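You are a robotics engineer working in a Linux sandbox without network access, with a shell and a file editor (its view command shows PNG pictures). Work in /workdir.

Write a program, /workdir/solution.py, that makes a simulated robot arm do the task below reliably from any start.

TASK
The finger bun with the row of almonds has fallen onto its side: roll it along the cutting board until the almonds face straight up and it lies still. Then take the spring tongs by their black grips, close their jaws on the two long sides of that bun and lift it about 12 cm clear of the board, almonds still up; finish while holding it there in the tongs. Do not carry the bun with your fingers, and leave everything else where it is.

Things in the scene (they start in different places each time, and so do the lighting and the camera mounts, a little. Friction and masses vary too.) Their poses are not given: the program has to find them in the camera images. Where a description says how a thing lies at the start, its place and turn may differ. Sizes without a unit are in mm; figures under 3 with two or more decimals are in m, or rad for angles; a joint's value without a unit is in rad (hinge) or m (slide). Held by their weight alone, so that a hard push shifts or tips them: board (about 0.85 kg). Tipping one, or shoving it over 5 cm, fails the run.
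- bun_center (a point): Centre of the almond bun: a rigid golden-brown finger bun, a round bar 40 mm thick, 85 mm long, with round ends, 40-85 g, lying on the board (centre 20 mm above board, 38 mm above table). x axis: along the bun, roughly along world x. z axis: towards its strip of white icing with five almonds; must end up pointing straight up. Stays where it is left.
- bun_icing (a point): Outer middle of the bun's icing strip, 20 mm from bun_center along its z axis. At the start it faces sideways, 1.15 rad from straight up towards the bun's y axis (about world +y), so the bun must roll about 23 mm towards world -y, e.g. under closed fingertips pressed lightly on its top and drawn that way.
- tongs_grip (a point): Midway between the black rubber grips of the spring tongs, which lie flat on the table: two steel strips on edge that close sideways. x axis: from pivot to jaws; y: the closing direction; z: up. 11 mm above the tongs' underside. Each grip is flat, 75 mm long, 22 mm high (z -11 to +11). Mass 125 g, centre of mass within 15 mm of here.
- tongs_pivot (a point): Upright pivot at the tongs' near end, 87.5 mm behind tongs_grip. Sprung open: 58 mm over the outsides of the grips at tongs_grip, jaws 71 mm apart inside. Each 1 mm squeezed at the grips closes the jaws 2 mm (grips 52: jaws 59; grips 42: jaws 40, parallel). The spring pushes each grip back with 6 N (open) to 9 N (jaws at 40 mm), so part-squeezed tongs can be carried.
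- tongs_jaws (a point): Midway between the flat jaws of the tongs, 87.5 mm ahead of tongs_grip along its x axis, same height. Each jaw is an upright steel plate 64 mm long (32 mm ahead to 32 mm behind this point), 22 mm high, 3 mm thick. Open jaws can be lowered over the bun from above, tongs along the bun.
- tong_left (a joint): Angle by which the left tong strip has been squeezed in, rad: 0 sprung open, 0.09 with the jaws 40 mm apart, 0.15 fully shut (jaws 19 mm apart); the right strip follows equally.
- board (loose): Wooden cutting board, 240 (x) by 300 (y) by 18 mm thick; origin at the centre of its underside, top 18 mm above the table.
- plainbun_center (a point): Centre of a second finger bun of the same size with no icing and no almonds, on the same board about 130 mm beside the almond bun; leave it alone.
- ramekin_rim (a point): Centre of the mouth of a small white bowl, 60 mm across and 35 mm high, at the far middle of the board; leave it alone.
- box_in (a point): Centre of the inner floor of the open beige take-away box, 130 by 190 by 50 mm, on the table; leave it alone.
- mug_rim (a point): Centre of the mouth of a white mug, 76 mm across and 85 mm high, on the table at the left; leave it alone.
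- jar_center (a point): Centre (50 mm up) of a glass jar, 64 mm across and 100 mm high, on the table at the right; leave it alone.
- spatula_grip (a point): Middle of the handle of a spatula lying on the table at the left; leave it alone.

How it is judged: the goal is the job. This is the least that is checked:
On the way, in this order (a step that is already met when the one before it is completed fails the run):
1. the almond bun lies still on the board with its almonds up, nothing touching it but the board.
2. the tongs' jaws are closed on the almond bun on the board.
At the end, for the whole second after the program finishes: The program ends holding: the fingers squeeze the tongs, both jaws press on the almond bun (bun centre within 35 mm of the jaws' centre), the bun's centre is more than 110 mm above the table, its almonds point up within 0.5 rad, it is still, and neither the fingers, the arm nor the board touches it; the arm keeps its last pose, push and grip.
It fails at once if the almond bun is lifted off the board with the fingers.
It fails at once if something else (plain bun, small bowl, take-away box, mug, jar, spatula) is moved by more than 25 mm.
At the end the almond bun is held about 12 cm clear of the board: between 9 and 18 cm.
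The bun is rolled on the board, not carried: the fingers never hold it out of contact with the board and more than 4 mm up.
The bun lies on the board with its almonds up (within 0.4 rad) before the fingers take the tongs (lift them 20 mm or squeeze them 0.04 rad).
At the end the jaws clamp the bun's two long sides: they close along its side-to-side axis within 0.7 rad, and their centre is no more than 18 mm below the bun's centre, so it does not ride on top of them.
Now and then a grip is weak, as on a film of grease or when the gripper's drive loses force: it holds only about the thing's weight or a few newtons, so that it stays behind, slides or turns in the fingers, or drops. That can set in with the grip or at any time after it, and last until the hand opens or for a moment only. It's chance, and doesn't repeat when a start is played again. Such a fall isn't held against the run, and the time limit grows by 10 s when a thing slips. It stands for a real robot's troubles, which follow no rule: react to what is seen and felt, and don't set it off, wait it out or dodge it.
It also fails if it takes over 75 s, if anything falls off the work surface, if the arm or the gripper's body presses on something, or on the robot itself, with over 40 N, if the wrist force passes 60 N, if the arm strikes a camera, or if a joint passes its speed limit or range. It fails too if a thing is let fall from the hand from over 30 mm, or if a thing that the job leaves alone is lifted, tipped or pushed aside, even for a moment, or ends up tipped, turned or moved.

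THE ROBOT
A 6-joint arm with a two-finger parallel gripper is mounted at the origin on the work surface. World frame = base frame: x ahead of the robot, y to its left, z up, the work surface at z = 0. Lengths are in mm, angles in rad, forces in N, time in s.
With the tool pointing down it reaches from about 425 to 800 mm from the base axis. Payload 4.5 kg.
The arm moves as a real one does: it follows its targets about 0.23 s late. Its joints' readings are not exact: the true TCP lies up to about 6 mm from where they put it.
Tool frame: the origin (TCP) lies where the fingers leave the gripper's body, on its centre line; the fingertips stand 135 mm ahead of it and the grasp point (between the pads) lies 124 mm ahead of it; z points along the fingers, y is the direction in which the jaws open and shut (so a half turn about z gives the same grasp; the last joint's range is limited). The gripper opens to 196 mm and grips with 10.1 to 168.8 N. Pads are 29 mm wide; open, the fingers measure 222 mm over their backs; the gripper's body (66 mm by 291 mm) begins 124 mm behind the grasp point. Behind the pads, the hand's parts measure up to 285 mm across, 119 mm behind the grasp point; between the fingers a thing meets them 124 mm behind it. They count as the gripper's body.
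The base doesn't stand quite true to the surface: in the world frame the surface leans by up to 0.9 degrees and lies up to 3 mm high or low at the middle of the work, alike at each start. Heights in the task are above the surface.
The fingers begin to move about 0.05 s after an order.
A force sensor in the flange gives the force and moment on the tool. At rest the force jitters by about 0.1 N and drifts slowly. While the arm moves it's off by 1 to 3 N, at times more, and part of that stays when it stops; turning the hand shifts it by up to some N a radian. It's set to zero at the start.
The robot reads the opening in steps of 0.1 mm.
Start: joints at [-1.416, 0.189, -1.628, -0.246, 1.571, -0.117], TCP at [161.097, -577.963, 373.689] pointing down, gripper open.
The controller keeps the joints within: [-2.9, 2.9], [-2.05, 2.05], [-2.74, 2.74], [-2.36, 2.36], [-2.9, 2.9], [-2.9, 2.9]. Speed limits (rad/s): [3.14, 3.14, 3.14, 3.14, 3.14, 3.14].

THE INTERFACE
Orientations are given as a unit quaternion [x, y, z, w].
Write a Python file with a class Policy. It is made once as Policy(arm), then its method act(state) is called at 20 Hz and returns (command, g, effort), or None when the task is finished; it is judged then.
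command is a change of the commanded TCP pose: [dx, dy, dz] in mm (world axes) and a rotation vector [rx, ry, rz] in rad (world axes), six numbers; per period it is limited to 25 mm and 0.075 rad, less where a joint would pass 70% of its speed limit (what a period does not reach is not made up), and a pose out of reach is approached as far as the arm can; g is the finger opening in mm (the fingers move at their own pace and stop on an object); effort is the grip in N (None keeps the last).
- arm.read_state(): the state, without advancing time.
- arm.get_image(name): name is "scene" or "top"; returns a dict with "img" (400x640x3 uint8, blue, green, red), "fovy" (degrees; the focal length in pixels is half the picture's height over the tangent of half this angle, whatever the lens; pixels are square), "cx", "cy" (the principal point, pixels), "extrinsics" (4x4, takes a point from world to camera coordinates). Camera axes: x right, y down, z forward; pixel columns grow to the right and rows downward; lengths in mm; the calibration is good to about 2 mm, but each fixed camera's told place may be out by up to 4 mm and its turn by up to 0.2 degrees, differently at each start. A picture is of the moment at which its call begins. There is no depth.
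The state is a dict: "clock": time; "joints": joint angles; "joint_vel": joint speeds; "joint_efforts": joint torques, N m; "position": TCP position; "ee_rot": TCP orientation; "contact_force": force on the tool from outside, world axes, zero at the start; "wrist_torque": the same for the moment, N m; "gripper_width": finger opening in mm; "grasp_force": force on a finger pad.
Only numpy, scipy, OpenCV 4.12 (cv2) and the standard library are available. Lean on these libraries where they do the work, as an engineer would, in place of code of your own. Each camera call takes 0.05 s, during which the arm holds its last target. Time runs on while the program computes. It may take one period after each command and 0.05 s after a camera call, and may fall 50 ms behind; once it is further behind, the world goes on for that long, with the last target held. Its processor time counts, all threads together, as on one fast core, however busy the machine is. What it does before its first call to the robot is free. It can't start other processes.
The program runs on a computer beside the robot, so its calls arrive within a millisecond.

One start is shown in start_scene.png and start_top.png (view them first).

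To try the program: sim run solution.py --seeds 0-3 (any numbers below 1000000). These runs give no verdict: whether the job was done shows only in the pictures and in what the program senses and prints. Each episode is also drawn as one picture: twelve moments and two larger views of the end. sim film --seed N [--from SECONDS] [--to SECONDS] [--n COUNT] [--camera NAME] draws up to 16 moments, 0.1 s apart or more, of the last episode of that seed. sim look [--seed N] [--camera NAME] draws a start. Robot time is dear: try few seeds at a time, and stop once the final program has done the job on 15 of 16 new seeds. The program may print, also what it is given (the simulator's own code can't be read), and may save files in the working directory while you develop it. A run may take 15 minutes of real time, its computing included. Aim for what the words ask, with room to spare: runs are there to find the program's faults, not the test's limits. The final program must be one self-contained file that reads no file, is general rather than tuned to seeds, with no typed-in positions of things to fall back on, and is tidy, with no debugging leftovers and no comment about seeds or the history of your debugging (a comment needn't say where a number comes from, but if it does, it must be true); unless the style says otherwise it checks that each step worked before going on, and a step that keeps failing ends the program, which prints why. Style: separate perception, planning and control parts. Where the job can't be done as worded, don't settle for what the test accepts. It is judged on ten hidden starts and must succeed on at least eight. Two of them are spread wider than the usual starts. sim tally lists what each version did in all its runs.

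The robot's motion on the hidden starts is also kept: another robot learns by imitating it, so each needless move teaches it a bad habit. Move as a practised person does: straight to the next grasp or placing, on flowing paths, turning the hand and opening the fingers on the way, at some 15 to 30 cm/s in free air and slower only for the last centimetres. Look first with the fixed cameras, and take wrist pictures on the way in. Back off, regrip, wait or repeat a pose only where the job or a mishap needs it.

View /workdir/start_scene.png

View /workdir/start_top.png

```bash
cd /workdir; ls -la; sim --help; sim run --help; sim look --help; sim film --help; nproc; python3 -V
```

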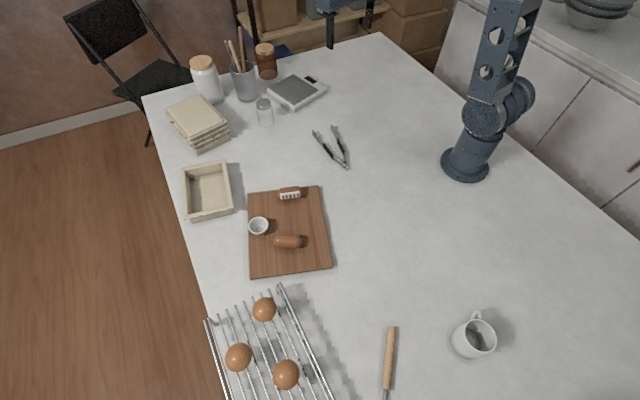

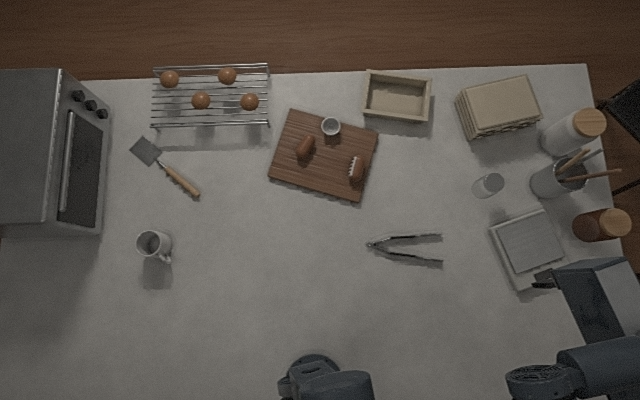

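```text
total 676
drwxr-xr-x  3 agent agent   4096 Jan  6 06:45 .
drwxr-xr-x 23 root  root    4096 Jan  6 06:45 ..
drwxr-xr-x  2 agent agent   4096 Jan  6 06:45 pics
-rw-r--r--  1 agent agent 328314 Jan  1  1970 start_scene.png
-rw-r--r--  1 agent agent 345291 Jan  1  1970 start_top.png
usage: sim [-h] {run,look,film,tally} ...

positional arguments:
  {run,look,film,tally}

options:
  -h, --help            show this help message and exit
usage: sim run [-h] [--seeds SEEDS] [--film] program

positional arguments:
  program

options:
  -h, --help     show this help message and exit
  --seeds SEEDS
  --film
usage: sim look [-h] [--seed SEED] [--camera CAMERA]

options:
  -h, --help       show this help message and exit
  --seed SEED
  --camera CAMERA
usage: sim film [-h] [--seed SEED] [--from START] [--to STOP] [--n N]
                [--camera CAMERA]

options:
  -h, --help       show this help message and exit
  --seed SEED
  --from START
  --to STOP
  --n N
  --camera CAMERA
4
Python 3.13.15
```

```bash
cd /workdir; cat > probe.py <<'E'
import numpy as np, cv2, pickle, time, os
class Policy:
    def __init__(s, arm):
        s.arm=arm
    def act(s, st):
        d={'st':st}
        for n in ('scene','top'):
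            d[n]=[s.arm.get_image(n) for _ in range(4)]
        os.makedirs('data',exist_ok=True)
        k=len(os.listdir('data'))
        pickle.dump(d,open('data/s%d_%d.pkl'%(k,os.getpid()),'wb'))
        print(st)
        for n in ('scene','top'):
            print({k:v for k,v in d[n][0].items() if k!='img'})
        print([a for a in dir(s.arm) if a[0]!='_'])
        return None
E
time sim run probe.py --seeds 0-1; ls data pics; sim look --seed 2; sim tally; python3 -c "import matplotlib"
```

```text
seed 0: ran (1.7 s)
  peaks (forces smoothed over 0.04 s; joint_speed as a share of its limit): {'wrist_N': 0.06, 'joint_speed': 0.0}
  printed:
    {'clock': 0.0, 'joints': array([-1.41602031,  0.18886686, -1.6279567 , -0.24560686,  1.57080651,
           -0.1170651 ]), 'joint_vel': array([ 4.05553642e-04, -1.06331147e-03, -8.37950244e-04, -5.27325894e-04,
           -6.32478869e-04,  7.23229243e-05]), 'joint_efforts': array([-4.30855838e-01, -4.29441293e+01,  3.13469609e+01, -8.23191884e+00,
           -4.97597222e-02,  5.76697753e-03]), 'position': array([ 161.07782589, -577.91353282,  373.58349125]), 'ee_rot': array([ 7.96399820e-01, -6.04770438e-01, -1.47866399e-04, -1.49464040e-04]), 'contact_force': array([0., 0., 0.]), 'wrist_torque': array([-7.53359008e-05, -1.06000019e-03,  6.41205140e-04]), 'grasp_force': 0.0, 'gripper_width': 196.443}
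    {'fovy': 65.95939667348445, 'cx': 320.9178519412087, 'cy': 199.7734241205792, 'extrinsics': array([[-8.63236702e-01,  5.04799071e-01, -5.42113822e-04,
             4.91580118e+02],
           [ 4.27983676e-01,  7.31307457e-01, -5.31054965e-01,
            -1.65131565e+02],
           [-2.67679601e-01, -4.58658153e-01, -8.47337200e-01,
             1.15394431e+03],
           [ 0.00000000e+00,  0.00000000e+00,  0.00000000e+00,
             1.00000000e+00]])}
    {'fovy': 54.6139857801147, 'cx': 319.8501907325066, 'cy': 195.57151229316275, 'extrinsics': array([[-2.36463593e-02, -9.99694709e-01, -7.16504939e-03,
            -4.33186934e+01],
           [-9.74355597e-01,  2.46500189e-02, -2.23659443e-01,
             5.63468191e+02],
           [ 2.23767781e-01,  1.69257442e-03, -9.74641019e-01,
             1.09576239e+03],
           [ 0.00000000e+00,  0.00000000e+00,  0.00000000e+00,
             1.00000000e+00]])}
    ['IKError', 'get_image', 'read_state']
seed 1: ran (1.7 s)
  peaks (forces smoothed over 0.04 s; joint_speed as a share of its limit): {'wrist_N': 0.06, 'joint_speed': 0.0}
  printed:
    {'clock': 0.0, 'joints': array([-1.41598989,  0.18889473, -1.62799912, -0.24563713,  1.57081511,
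           -0.11698465]), 'joint_vel': array([-0.0001996 , -0.00063672, -0.00070888, -0.00019954,  0.00105149,
            0.00083589]), 'joint_efforts': array([-4.27690288e-01, -4.29632713e+01,  3.13541858e+01, -8.22975098e+00,
           -3.36287826e-02,  1.35217099e-02]), 'position': array([ 161.09658434, -577.90603825,  373.55138105]), 'ee_rot': array([ 7.96384685e-01, -6.04790360e-01, -1.59307775e-04, -1.66428246e-04]), 'contact_force': array([0., 0., 0.]), 'wrist_torque': array([0.01228601, 0.0081902 , 0.0046295 ]), 'grasp_force': 0.0, 'gripper_width': 196.443}
    {'fovy': 65.95939667348445, 'cx': 320.9178519412087, 'cy': 199.7734241205792, 'extrinsics': array([[-8.43311062e-01,  5.37420857e-01, -2.29692161e-03,
             4.77606004e+02],
           [ 4.57837955e-01,  7.16179680e-01, -5.26755231e-01,
            -1.91557714e+02],
           [-2.81444239e-01, -4.45270131e-01, -8.50013912e-01,
             1.12188440e+03],
           [ 0.00000000e+00,  0.00000000e+00,  0.00000000e+00,
             1.00000000e+00]])}
    {'fovy': 54.6139857801147, 'cx': 319.8501907325066, 'cy': 195.57151229316275, 'extrinsics': array([[-3.95632008e-02, -9.99124242e-01, -1.36199551e-02,
            -2.13567493e+01],
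           [-9.72081746e-01,  4.16402262e-02, -2.30918102e-01,
             5.62404812e+02],
           [ 2.31283011e-01,  4.10385053e-03, -9.72877858e-01,
             1.11694069e+03],
           [ 0.00000000e+00,  0.00000000e+00,  0.00000000e+00,
             1.00000000e+00]])}
    ['IKError', 'get_image', 'read_state']
2 run
data:
s0_859.pkl
s1_860.pkl

pics:
picture: /workdir/pics/look_1.png
version 1, probe.py: 2 runs, on seeds 0-1; peak wrist force 0 N, highest fall 0 mm, largest shift of a thing to be left alone 0 mm
The program as it stands hasn't run.

real	0m4.137s
user	0m0.041s
sys	0m0.000s
Traceback (most recent call last):
  File "<string>", line 1, in <module>
    import matplotlib
ModuleNotFoundError: No module named 'matplotlib'
```

```bash
cd /workdir; rm -r data; sed -i 's/^        print.*$/        pass/; s/^            print.*/            pass/' probe.py; sed -i "s#'data/s%d_%d.pkl'%(k,os.getpid())#'data/s%02d.pkl'%k#" probe.py; for i in 0 1 2 3 4 5 6 7 8 9 10 11; do sim run probe.py --seeds $i >/dev/null; done; ls data
cat > v.py <<'E'
import pickle,numpy as np,cv2,glob
D=[pickle.load(open(f,'rb')) for f in sorted(glob.glob('data/s*.pkl'))]
for n in ('top','scene'):
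    ims=[d[n][0]['img'] for d in D]
    cv2.imwrite(f'pics/{n}.png',np.vstack([np.hstack(ims[i:i+3]) for i in range(0,12,3)]))
E
python3 v.py
```

View /workdir/pics/top.png

View /workdir/pics/scene.png

```text
s00.pkl
s01.pkl
s02.pkl
s03.pkl
s04.pkl
s05.pkl
s06.pkl
s07.pkl
s08.pkl
s09.pkl
s10.pkl
s11.pkl
```

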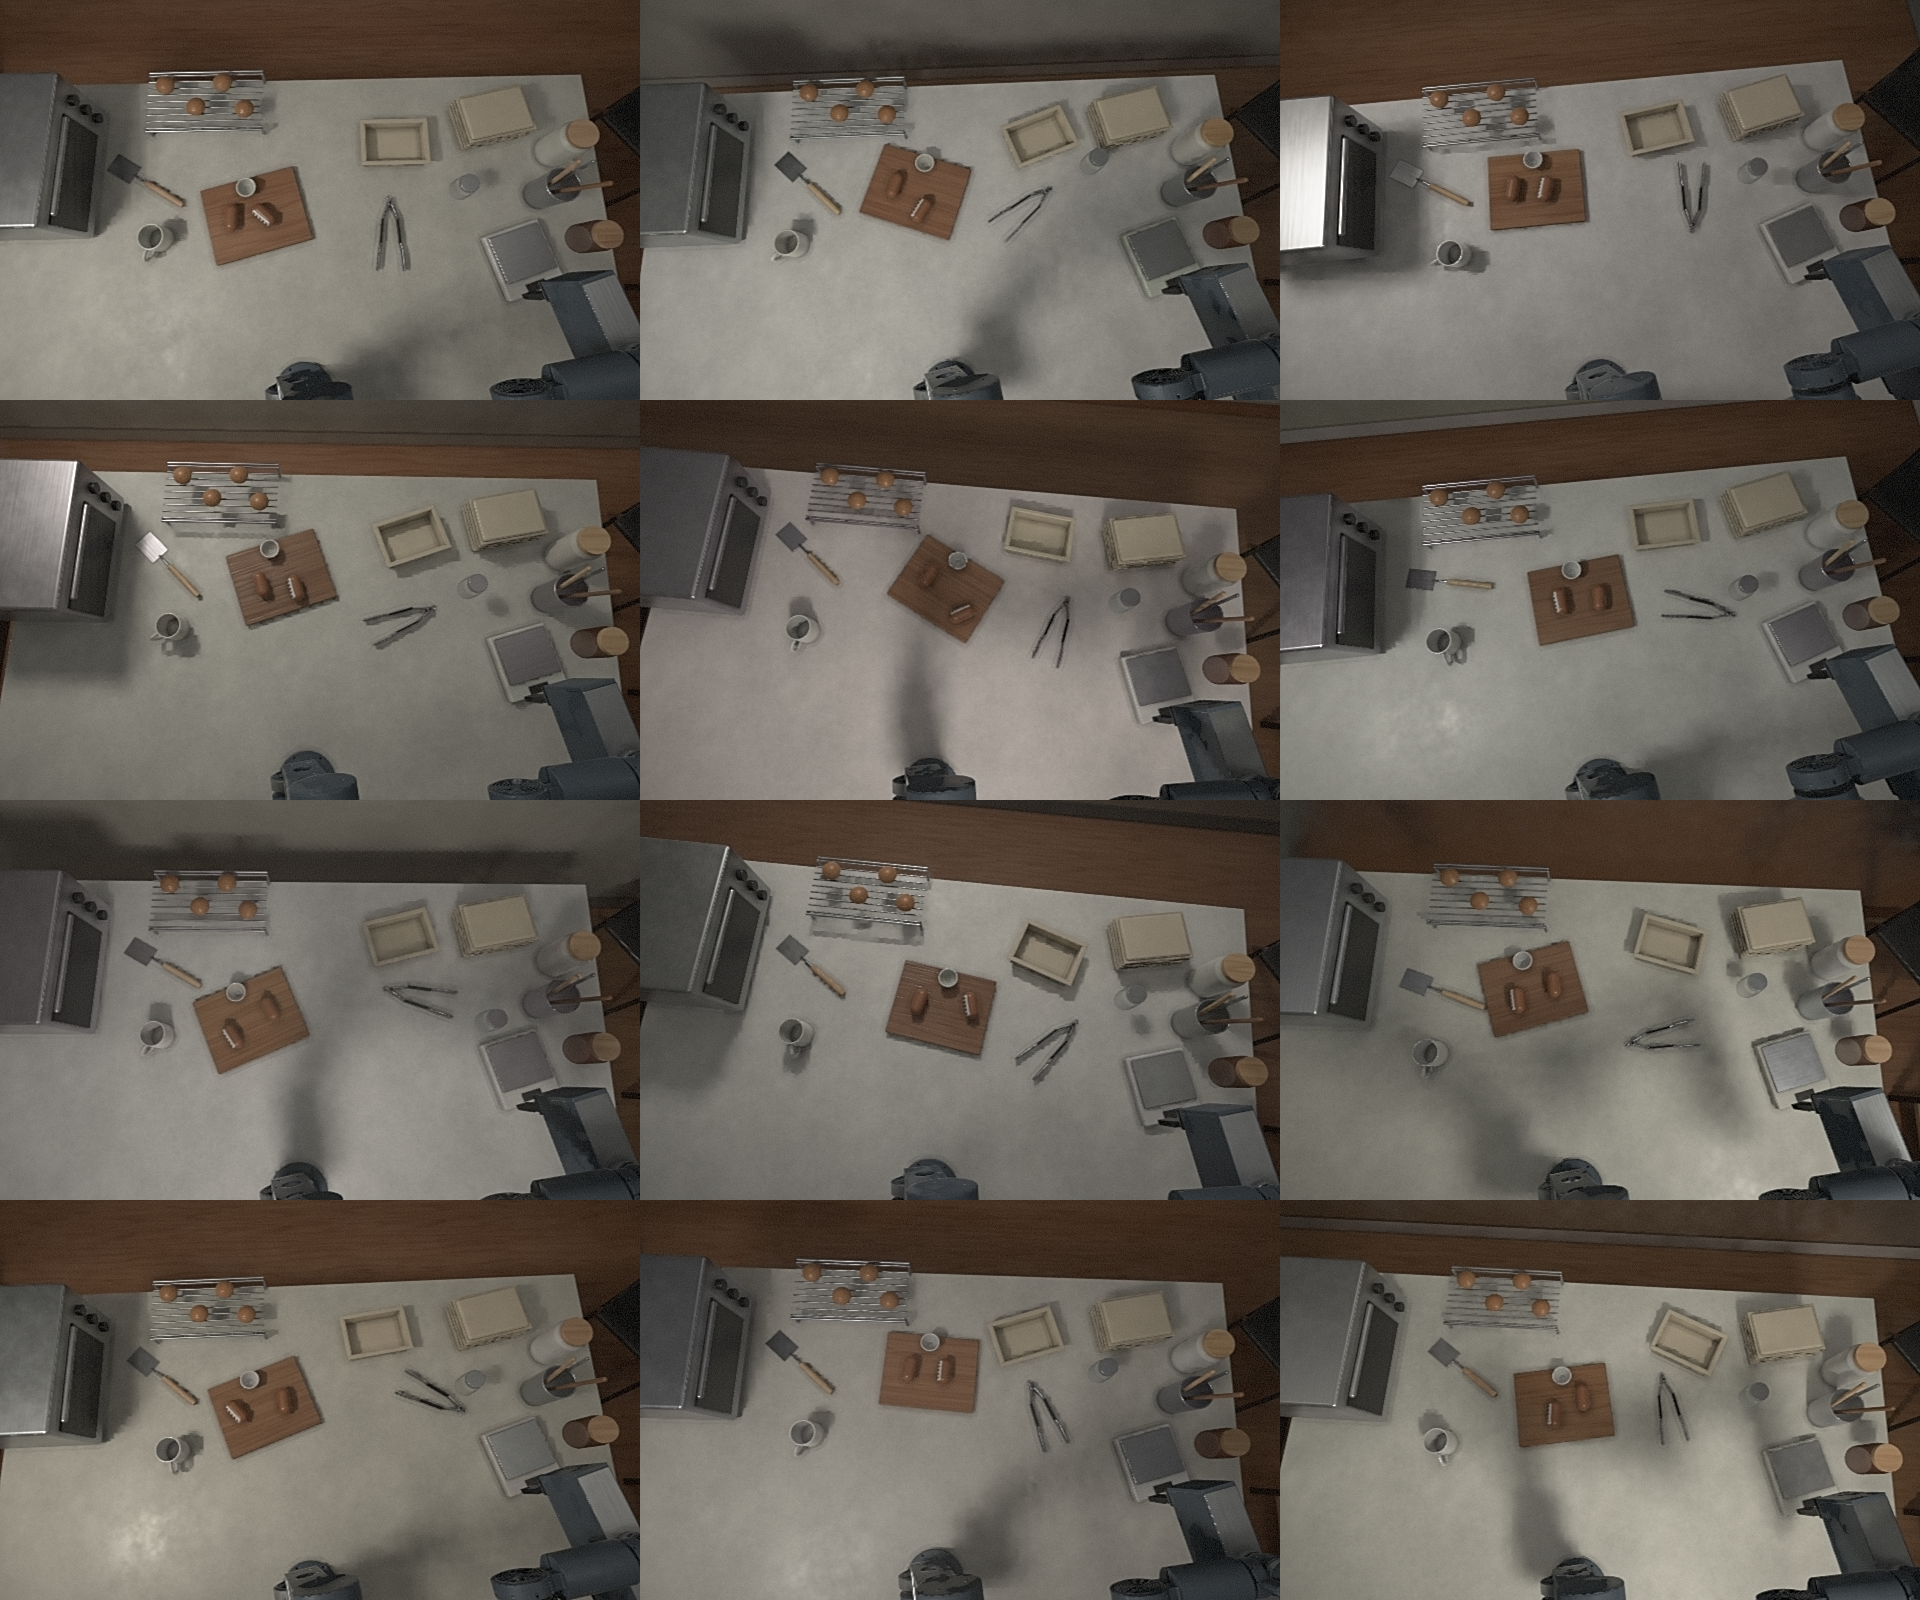

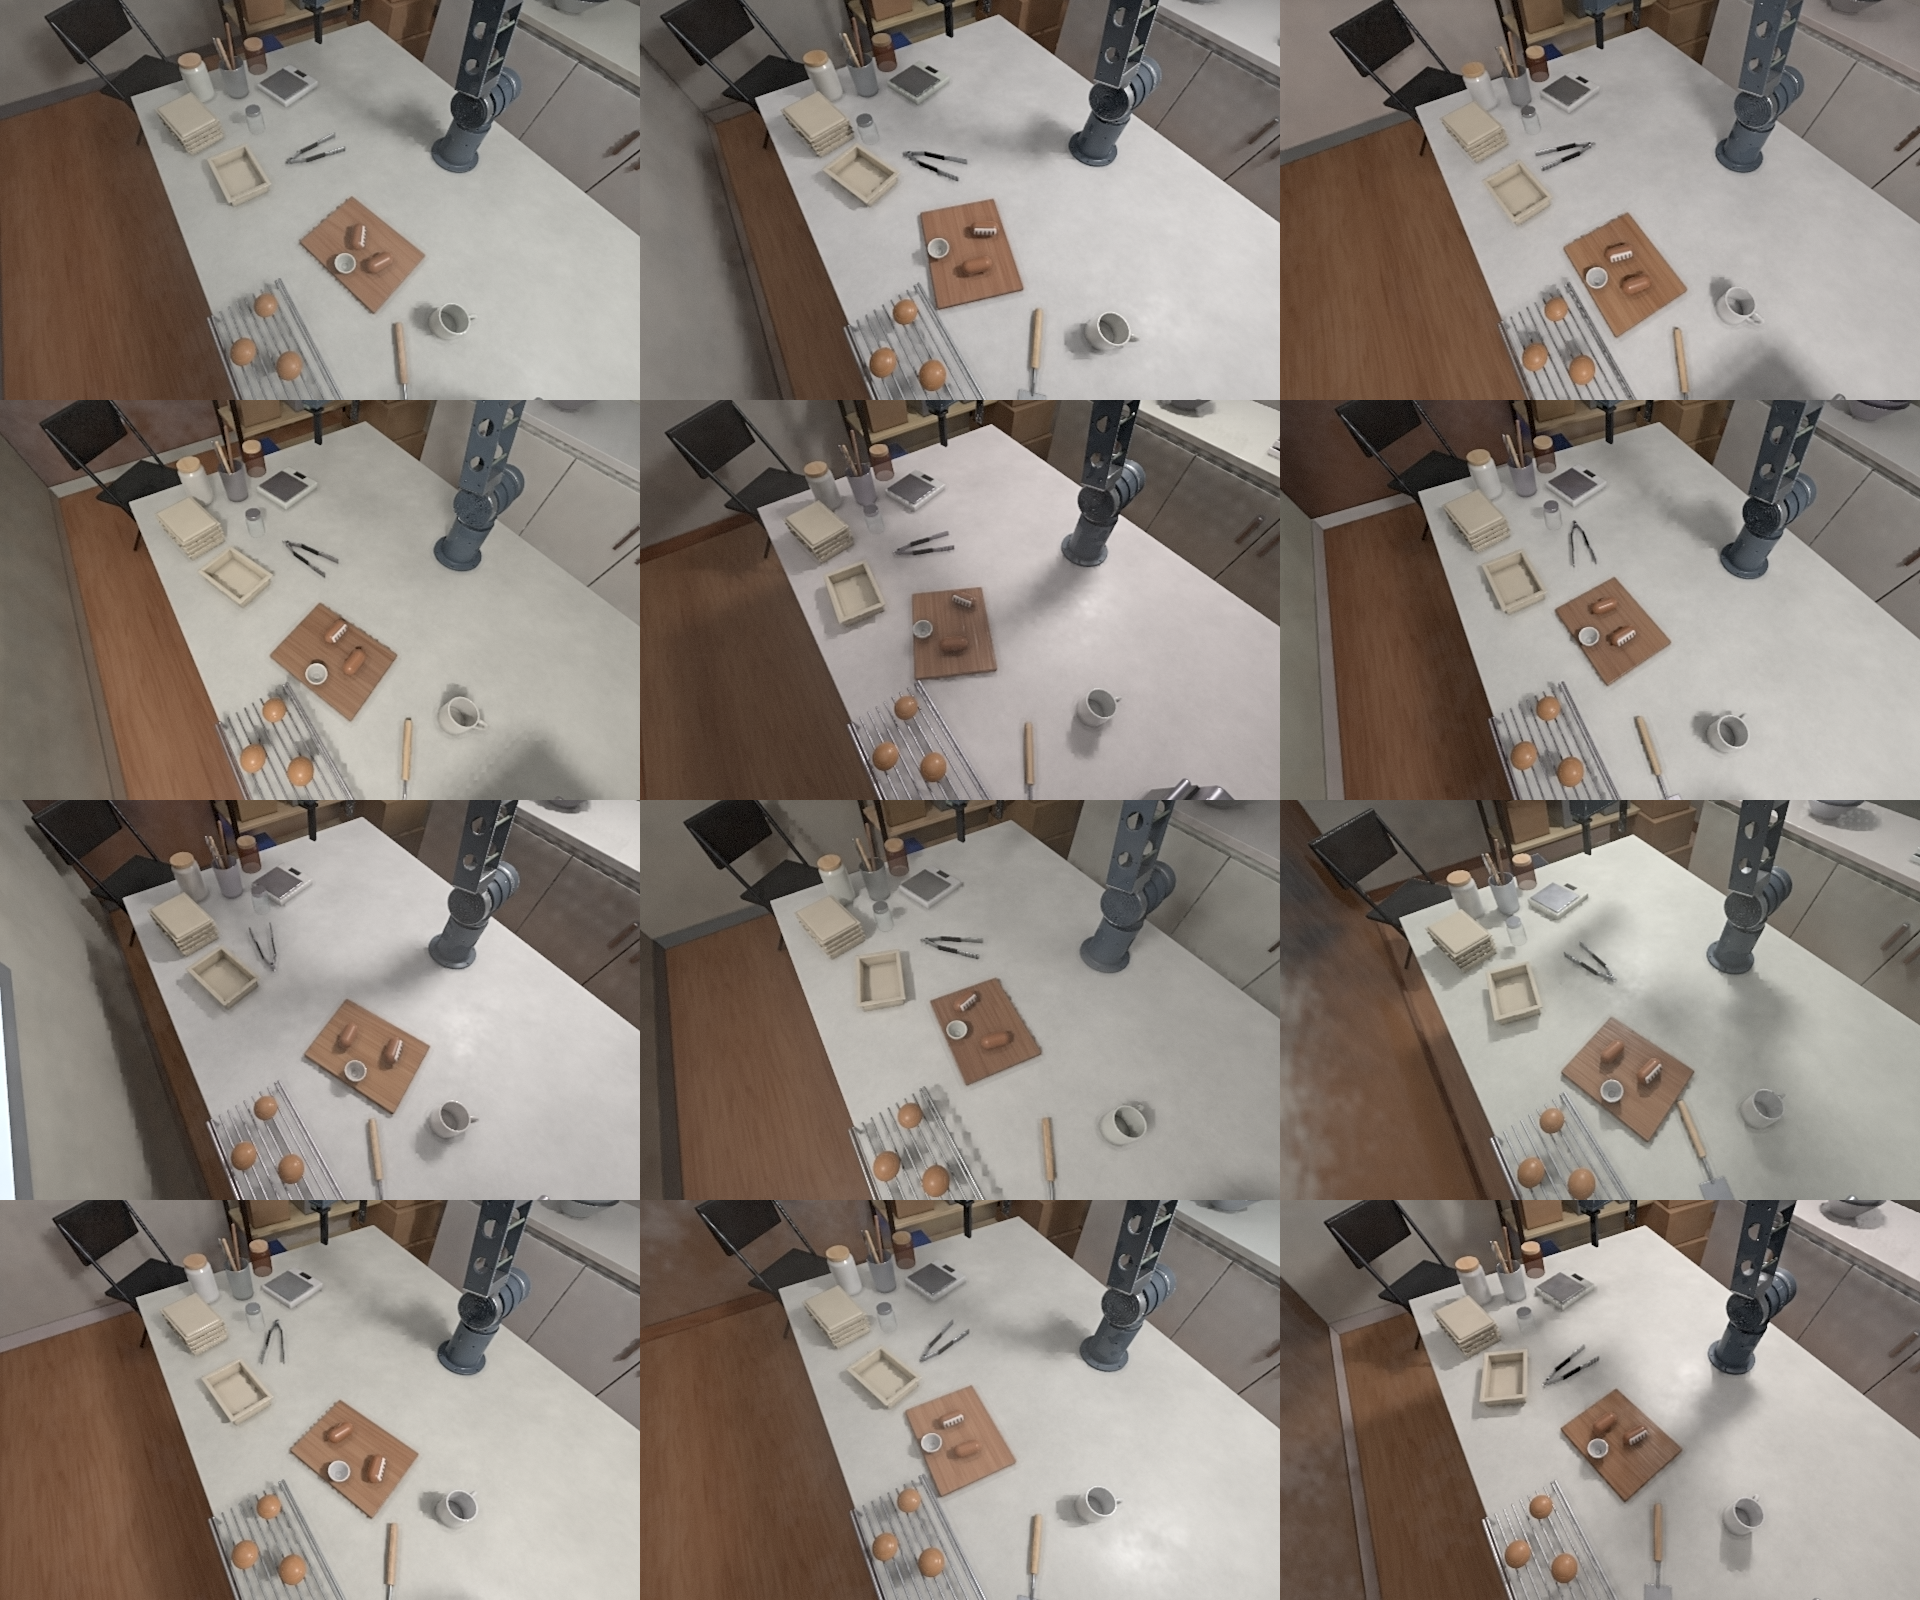

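```bash
cd /workdir; cat > u.py <<'E'
import pickle,numpy as np,cv2,glob
D=[pickle.load(open(f,'rb')) for f in sorted(glob.glob('data/s*.pkl'))]
def K(c):
    f=200/np.tan(np.radians(c['fovy'])/2); return np.array([[f,0,c['cx']],[0,f,c['cy']],[0,0,1]])
def proj(c,P):
    q=(np.asarray(P,float)@c['extrinsics'][:3,:3].T+c['extrinsics'][:3,3])@K(c).T
    return q[...,:2]/q[...,2:]
def ortho(c,img,x0,x1,y0,y1,z,s):
    X,Y=np.meshgrid(np.arange(x1,x0,-s),np.arange(y1,y0,-s),indexing='ij')
    uv=proj(c,np.stack([X,Y,0*X+z],-1)).astype(np.float32)
    return cv2.remap(img,uv[...,0],uv[...,1],cv2.INTER_CUBIC)
E
cat > v.py <<'E'
from u import *
rows=[]
for i in (0,4):
    r=[]
    for n in ('top','scene'):
        c=D[i][n][0]; im=np.mean([a['img'] for a in D[i][n]],0).astype(np.uint8)
        r.append(ortho(c,im,300,800,-450,350,20,0.8))
        E=c['extrinsics'];print(n,-E[:3,:3].T@E[:3,3], np.std(D[i][n][0]['img'].astype(float)-D[i][n][1]['img'])/1.41)
    rows.append(np.hstack(r))
cv2.imwrite('pics/a.png',np.clip(np.vstack(rows)*1.3,0,255))
E
python3 v.py
```

View /workdir/pics/a.png

```text
top [ 302.79773843  -59.04962958 1193.68957255] 2.699651789329384
scene [803.91096673 401.87872223 890.3524932 ] 1.5366098894335811
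top [ 288.13075746  -62.17332311 1220.43341494] 2.7505350763681204
scene [820.35491492 416.28357389 877.40310113] 1.6253947739270669
[ WARN:0@0.269] global loadsave.cpp:1063 imwrite_ Unsupported depth image for selected encoder is fallbacked to CV_8U.
```

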